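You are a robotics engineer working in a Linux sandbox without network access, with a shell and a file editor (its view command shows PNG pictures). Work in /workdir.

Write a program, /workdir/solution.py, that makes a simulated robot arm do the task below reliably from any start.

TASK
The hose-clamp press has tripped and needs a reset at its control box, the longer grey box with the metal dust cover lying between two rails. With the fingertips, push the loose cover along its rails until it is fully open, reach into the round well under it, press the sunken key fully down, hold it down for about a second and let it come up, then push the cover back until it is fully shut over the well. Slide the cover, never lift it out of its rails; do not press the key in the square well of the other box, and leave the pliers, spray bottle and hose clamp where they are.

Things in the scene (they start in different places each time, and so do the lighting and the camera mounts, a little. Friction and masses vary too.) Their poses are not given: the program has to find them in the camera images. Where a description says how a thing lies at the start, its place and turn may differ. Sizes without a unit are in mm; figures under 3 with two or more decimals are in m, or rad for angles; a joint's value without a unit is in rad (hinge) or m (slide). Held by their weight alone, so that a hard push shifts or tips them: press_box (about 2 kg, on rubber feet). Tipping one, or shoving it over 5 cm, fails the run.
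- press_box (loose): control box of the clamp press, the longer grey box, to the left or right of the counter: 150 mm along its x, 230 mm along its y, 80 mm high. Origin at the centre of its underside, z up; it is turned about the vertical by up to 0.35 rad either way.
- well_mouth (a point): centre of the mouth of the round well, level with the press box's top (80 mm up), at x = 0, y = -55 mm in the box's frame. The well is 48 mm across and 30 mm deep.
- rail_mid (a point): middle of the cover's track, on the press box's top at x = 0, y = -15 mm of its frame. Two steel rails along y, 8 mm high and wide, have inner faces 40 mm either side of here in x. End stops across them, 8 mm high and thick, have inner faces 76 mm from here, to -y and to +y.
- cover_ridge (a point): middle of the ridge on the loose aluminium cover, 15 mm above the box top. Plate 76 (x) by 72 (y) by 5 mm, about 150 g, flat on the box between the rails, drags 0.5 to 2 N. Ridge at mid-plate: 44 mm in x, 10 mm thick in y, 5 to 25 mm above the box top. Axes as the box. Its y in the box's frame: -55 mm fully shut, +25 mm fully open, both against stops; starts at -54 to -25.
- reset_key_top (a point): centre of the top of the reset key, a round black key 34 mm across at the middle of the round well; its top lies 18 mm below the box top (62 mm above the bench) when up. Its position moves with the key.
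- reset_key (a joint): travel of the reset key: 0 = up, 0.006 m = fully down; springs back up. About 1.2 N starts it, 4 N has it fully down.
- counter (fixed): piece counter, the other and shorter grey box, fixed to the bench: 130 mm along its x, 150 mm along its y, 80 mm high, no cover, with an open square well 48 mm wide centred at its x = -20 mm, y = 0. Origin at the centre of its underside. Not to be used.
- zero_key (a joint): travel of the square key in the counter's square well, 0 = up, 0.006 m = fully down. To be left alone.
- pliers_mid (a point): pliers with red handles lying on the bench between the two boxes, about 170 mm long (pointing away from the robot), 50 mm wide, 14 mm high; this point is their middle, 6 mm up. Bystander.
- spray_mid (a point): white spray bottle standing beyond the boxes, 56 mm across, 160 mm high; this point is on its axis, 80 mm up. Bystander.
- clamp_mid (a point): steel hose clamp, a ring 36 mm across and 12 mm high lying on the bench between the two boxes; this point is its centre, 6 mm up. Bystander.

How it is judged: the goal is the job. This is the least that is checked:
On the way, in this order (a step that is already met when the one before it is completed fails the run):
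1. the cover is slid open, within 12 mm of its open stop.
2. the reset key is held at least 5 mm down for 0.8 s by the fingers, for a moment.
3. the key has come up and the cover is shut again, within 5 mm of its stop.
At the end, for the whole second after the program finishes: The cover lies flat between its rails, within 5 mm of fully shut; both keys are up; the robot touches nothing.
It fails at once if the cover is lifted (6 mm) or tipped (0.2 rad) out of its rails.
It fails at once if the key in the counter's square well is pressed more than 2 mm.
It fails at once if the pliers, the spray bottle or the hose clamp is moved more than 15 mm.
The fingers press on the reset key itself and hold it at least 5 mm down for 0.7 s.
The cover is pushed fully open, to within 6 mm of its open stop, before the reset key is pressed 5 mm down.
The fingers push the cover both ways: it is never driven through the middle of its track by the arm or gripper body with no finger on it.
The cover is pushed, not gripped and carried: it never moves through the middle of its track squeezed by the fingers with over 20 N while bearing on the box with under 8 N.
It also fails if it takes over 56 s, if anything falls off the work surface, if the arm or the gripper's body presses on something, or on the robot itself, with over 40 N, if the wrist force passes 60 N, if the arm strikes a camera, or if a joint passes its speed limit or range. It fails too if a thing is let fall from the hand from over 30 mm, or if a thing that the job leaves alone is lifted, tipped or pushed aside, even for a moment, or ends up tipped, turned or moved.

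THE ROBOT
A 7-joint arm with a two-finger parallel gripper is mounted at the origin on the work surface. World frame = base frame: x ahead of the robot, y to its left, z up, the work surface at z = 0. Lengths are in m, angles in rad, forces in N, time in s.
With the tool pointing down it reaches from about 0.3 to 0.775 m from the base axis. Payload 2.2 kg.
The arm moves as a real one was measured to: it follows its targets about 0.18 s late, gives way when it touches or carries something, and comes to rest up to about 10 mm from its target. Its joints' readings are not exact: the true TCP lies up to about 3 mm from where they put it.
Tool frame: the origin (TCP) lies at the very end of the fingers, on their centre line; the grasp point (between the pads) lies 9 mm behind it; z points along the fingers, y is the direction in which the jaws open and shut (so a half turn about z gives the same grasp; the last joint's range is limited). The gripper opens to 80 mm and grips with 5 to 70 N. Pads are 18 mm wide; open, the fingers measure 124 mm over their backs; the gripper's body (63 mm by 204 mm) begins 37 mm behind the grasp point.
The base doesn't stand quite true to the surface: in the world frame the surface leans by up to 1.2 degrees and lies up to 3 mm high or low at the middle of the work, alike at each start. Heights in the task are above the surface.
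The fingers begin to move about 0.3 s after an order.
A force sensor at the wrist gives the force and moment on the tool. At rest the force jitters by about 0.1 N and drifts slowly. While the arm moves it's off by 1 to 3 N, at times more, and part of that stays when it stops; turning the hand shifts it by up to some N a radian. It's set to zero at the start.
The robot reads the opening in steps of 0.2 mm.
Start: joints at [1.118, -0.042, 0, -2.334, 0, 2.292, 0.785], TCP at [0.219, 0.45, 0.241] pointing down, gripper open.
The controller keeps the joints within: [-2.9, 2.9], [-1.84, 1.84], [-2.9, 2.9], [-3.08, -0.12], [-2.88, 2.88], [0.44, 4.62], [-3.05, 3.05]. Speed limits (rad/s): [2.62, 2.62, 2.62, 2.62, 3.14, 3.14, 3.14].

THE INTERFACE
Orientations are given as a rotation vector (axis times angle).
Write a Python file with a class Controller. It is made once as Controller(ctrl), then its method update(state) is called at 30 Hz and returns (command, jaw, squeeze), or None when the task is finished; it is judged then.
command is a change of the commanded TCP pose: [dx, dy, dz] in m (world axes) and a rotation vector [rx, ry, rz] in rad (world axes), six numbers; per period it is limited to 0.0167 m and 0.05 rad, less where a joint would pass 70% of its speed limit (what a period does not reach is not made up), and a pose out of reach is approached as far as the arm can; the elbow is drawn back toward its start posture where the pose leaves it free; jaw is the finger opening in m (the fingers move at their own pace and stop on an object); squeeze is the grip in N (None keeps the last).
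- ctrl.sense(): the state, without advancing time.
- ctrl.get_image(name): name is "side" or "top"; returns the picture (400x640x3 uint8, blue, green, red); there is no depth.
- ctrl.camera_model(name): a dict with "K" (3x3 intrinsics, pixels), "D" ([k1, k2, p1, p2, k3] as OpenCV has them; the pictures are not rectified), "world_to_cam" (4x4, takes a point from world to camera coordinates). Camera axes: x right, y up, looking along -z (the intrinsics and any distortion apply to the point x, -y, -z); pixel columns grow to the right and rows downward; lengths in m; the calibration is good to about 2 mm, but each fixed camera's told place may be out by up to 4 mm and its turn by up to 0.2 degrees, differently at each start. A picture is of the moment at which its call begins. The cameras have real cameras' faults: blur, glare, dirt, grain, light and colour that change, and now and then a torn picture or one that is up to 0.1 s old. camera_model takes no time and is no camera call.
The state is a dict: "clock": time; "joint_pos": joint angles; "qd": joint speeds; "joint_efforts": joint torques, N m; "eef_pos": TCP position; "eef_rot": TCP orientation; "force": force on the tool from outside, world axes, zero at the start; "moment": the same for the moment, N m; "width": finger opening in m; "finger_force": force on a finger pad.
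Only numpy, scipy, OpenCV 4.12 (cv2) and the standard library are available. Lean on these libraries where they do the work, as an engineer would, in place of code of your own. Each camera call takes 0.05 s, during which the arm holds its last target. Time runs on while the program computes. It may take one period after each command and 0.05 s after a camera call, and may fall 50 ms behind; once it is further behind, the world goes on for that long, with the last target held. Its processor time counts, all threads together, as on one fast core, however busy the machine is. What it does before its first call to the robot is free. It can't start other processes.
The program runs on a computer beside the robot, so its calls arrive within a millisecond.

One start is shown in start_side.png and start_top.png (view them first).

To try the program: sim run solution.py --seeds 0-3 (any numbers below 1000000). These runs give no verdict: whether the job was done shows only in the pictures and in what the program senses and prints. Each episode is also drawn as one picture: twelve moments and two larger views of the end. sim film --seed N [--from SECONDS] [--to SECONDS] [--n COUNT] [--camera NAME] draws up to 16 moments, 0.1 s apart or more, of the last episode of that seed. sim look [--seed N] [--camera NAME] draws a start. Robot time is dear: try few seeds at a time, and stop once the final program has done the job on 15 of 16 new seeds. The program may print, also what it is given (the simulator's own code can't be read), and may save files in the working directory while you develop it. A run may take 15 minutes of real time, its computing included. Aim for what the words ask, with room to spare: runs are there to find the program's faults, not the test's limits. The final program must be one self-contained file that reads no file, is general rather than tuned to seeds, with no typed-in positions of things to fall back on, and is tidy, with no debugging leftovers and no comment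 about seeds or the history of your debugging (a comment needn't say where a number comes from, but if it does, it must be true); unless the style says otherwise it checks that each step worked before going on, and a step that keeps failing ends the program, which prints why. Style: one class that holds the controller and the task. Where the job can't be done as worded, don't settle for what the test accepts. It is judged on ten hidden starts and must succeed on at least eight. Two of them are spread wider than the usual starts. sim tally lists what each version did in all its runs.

View /workdir/start_side.png

View /workdir/start_top.png

```bash
cd /workdir; ls -la; sim --help; sim run --help; sim look --help; nproc
```

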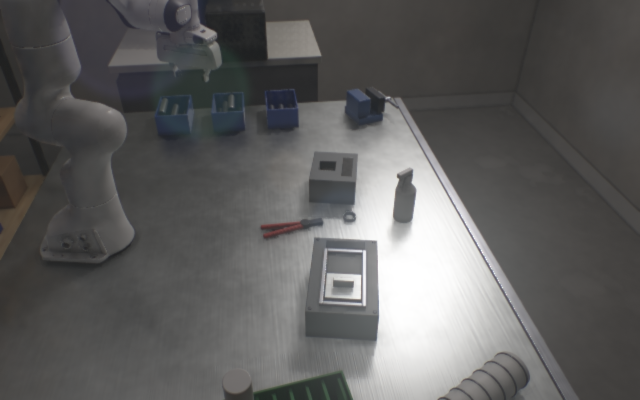

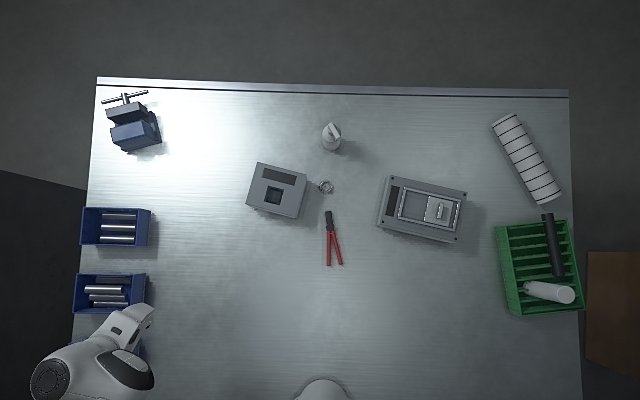

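```text
total 488
drwxr-xr-x  3 agent agent   4096 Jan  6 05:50 .
drwxr-xr-x 23 root  root    4096 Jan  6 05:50 ..
drwxr-xr-x  2 agent agent   4096 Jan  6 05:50 pics
-rw-r--r--  1 agent agent 221623 Jan  1  1970 start_side.png
-rw-r--r--  1 agent agent 258419 Jan  1  1970 start_top.png
usage: sim [-h] {run,look,film,tally} ...

positional arguments:
  {run,look,film,tally}

options:
  -h, --help            show this help message and exit
usage: sim run [-h] [--seeds SEEDS] [--film] program

positional arguments:
  program

options:
  -h, --help     show this help message and exit
  --seeds SEEDS
  --film
usage: sim look [-h] [--seed SEED] [--camera CAMERA]

options:
  -h, --help       show this help message and exit
  --seed SEED
  --camera CAMERA
4
```

```bash
cd /workdir; mkdir -p data; cat > grab.py <<'E'
import numpy as np, cv2, pickle, time, os
class Controller:
    def __init__(s, ctrl):
        s.c=ctrl
    def update(s, st):
        d={'st':st}
        for n in ('side','top'):
            d[n]=[s.c.get_image(n) for _ in range(5)]
            d[n+'_m']=s.c.camera_model(n)
        k=len(os.listdir('/workdir/data'))
        pickle.dump(d,open('/workdir/data/%d_%d.pkl'%(time.time()*1000%1e9,os.getpid()),'wb'))
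        print(st, d['side_m'], d['top_m'])
        return None
E
time sim run grab.py --seeds 0-1; ls data pics; python3 -c "import cv2,scipy,matplotlib;print(1)"
```

```text
seed 0: ran (1.8 s)
  peaks (forces smoothed over 0.04 s; joint_speed as a share of its limit): {'wrist_N': 0.03, 'joint_speed': 0.0}
  printed:
    {'clock': 0.0, 'joint_pos': array([ 1.11788163e+00, -4.27110418e-02,  5.39128675e-05, -2.33362586e+00,
           -2.58650759e-07,  2.29243071e+00,  7.85423171e-01]), 'qd': array([-0.00121521, -0.00027704, -0.0009805 ,  0.00017817,  0.00067961,
            0.00170624,  0.00028908]), 'joint_efforts': array([  0.22659528, -26.11009008,   0.21538935,  20.74232674,
             0.47456714,   2.25379663,   0.1260444 ]), 'eef_pos': array([0.21891639, 0.44990006, 0.24194766]), 'eef_rot': array([-2.66279294e+00, -1.66556203e+00, -2.02030475e-03]), 'force': array([0., 0., 0.]), 'moment': array([-0.00232322, -0.00150274, -0.00349449]), 'finger_force': 0.0, 'width': 0.0806} {'K': array([[508.73333333,   0.        , 319.14444444],
           [  0.        , 508.5       , 198.42222222],
           [  0.        ,   0.        ,   1.        ]]), 'D': array([0., 0., 0., 0., 0.]), 'world_to_cam': array([[ 0.98878449, -0.14873344,  0.01354954, -0.5827668 ],
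           [ 0.07698561,  0.5853319 ,  0.80713058, -0.11453205],
           [-0.12797829, -0.79703508,  0.59021744, -1.29927814],
           [ 0.        ,  0.        ,  0.        ,  1.        ]])} {'K': array([[393.3,   0. , 324.5],
           [  0. , 393.3, 206.6],
           [  0. ,   0. ,   1. ]]), 'D': array([0.0516, 0.    , 0.    , 0.    , 0.    ]), 'world_to_cam': array([[-0.00594126, -0.99982604,  0.01768021,  0.00313474],
           [ 0.99320898, -0.00384572,  0.11628043, -0.59122563],
           [-0.11619221,  0.01825099,  0.99305905, -1.15539053],
           [ 0.        ,  0.        ,  0.        ,  1.        ]])}
seed 1: ran (1.8 s)
  peaks (forces smoothed over 0.04 s; joint_speed as a share of its limit): {'wrist_N': 0.03, 'joint_speed': 0.0}
  printed:
    {'clock': 0.0, 'joint_pos': array([ 1.11789646e+00, -4.26974473e-02,  3.32258420e-05, -2.33364063e+00,
            3.93171003e-06,  2.29246995e+00,  7.85393851e-01]), 'qd': array([-0.0010507 ,  0.00014075,  0.0011658 ,  0.00115138,  0.00082082,
            0.00085233,  0.00061138]), 'joint_efforts': array([  0.22828892, -26.09748778,   0.22144774,  20.75732837,
             0.48579311,   2.2586368 ,   0.12584708]), 'eef_pos': array([0.21891911, 0.44990018, 0.24193796]), 'eef_rot': array([-2.66276791e+00, -1.66558476e+00, -2.03144415e-03]), 'force': array([0., 0., 0.]), 'moment': array([ 0.00344839, -0.00788977,  0.00233427]), 'finger_force': 0.0, 'width': 0.0806} {'K': array([[508.73333333,   0.        , 319.14444444],
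           [  0.        , 508.5       , 198.42222222],
           [  0.        ,   0.        ,   1.        ]]), 'D': array([0., 0., 0., 0., 0.]), 'world_to_cam': array([[ 0.98543415, -0.16920775, -0.01697844, -0.57324451],
           [ 0.11477549,  0.58809759,  0.80060465, -0.14156468],
           [-0.12548353, -0.79089188,  0.59895236, -1.2981655 ],
           [ 0.        ,  0.        ,  0.        ,  1.        ]])} {'K': array([[393.3,   0. , 324.5],
           [  0. , 393.3, 206.6],
           [  0. ,   0. ,   1. ]]), 'D': array([0.0516, 0.    , 0.    , 0.    , 0.    ]), 'world_to_cam': array([[-0.02013463, -0.99970461,  0.01361178,  0.02406516],
           [ 0.99191873, -0.01826832,  0.12555281, -0.589267  ],
           [-0.12526706,  0.01602974,  0.99199355, -1.17426285],
           [ 0.        ,  0.        ,  0.        ,  1.        ]])}
2 run
data:
214682623_859.pkl
214683104_858.pkl

pics:

real	0m6.969s
user	0m0.026s
sys	0m0.009s
Traceback (most recent call last):
  File "<string>", line 1, in <module>
    import cv2,scipy,matplotlib;print(1)
    ^^^^^^^^^^^^^^^^^^^^^^^^^^^
ModuleNotFoundError: No module named 'matplotlib'
```

```bash
cd /workdir; for s in 2 3 4 5 6 7; do sim look --seed $s; done; ls pics . ; cat > v.py <<'E'
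import pickle,glob,cv2,numpy as np
rows=[]
for f in sorted(glob.glob('data/*.pkl')):
    d=pickle.load(open(f,'rb'))
    rows.append(np.hstack([d['side'][0],d['top'][0]]))
cv2.imwrite('o.png',np.vstack(rows))
a=cv2.imread('start_side.png')[220:350,280:410];b=cv2.imread('start_top.png')[145:275,355:485]
cv2.imwrite('o2.png',cv2.resize(np.hstack([a,b]),None,fx=6,fy=6,interpolation=cv2.INTER_CUBIC))
E
python3 v.py
```

View /workdir/o.png

View /workdir/o2.png

```text
picture: /workdir/pics/look_1.png
picture: /workdir/pics/look_2.png
picture: /workdir/pics/look_3.png
picture: /workdir/pics/look_4.png
picture: /workdir/pics/look_5.png
picture: /workdir/pics/look_6.png
.:
data
grab.py
pics
start_side.png
start_top.png

pics:
look_1.png
look_2.png
look_3.png
look_4.png
look_5.png
look_6.png
```

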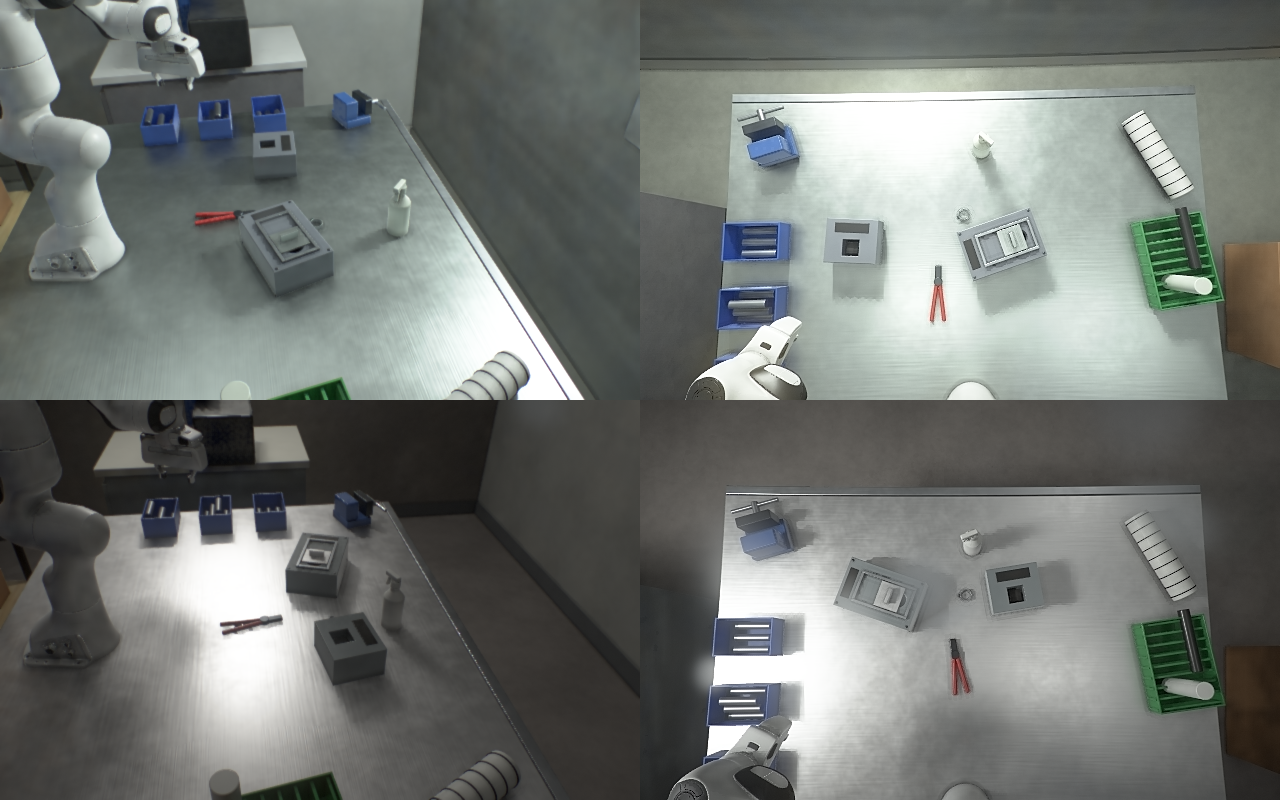

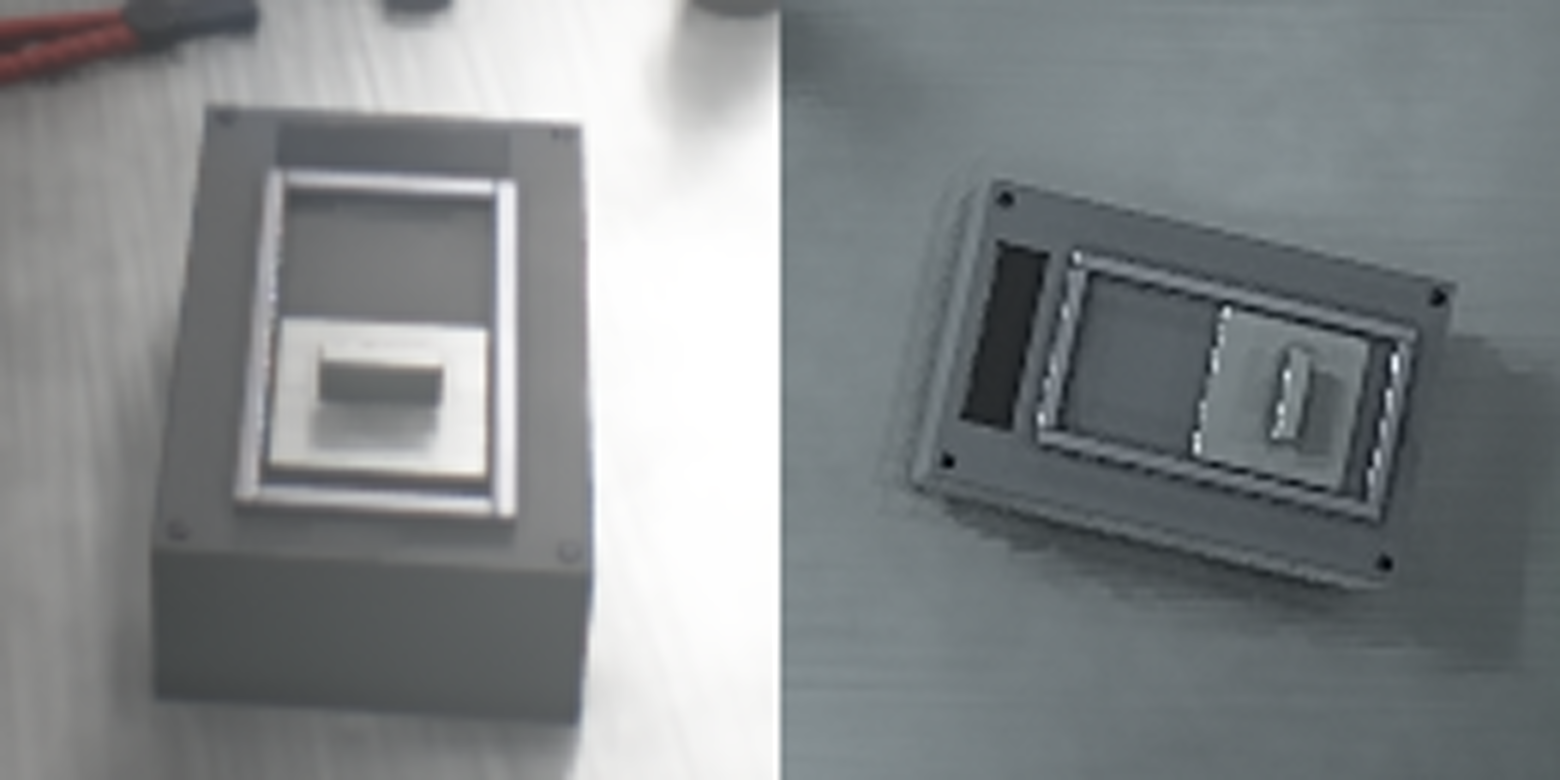

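```bash
cd /workdir; python3 -c "
import cv2,numpy as np
im=[cv2.imread(f'pics/look_{i}.png') for i in range(1,7)];print(im[0].shape)
cv2.imwrite('o.png',np.vstack([np.hstack(im[i:i+2]) for i in (0,2,4)]))"
```

View /workdir/o.png

```text
(400, 640, 3)
```

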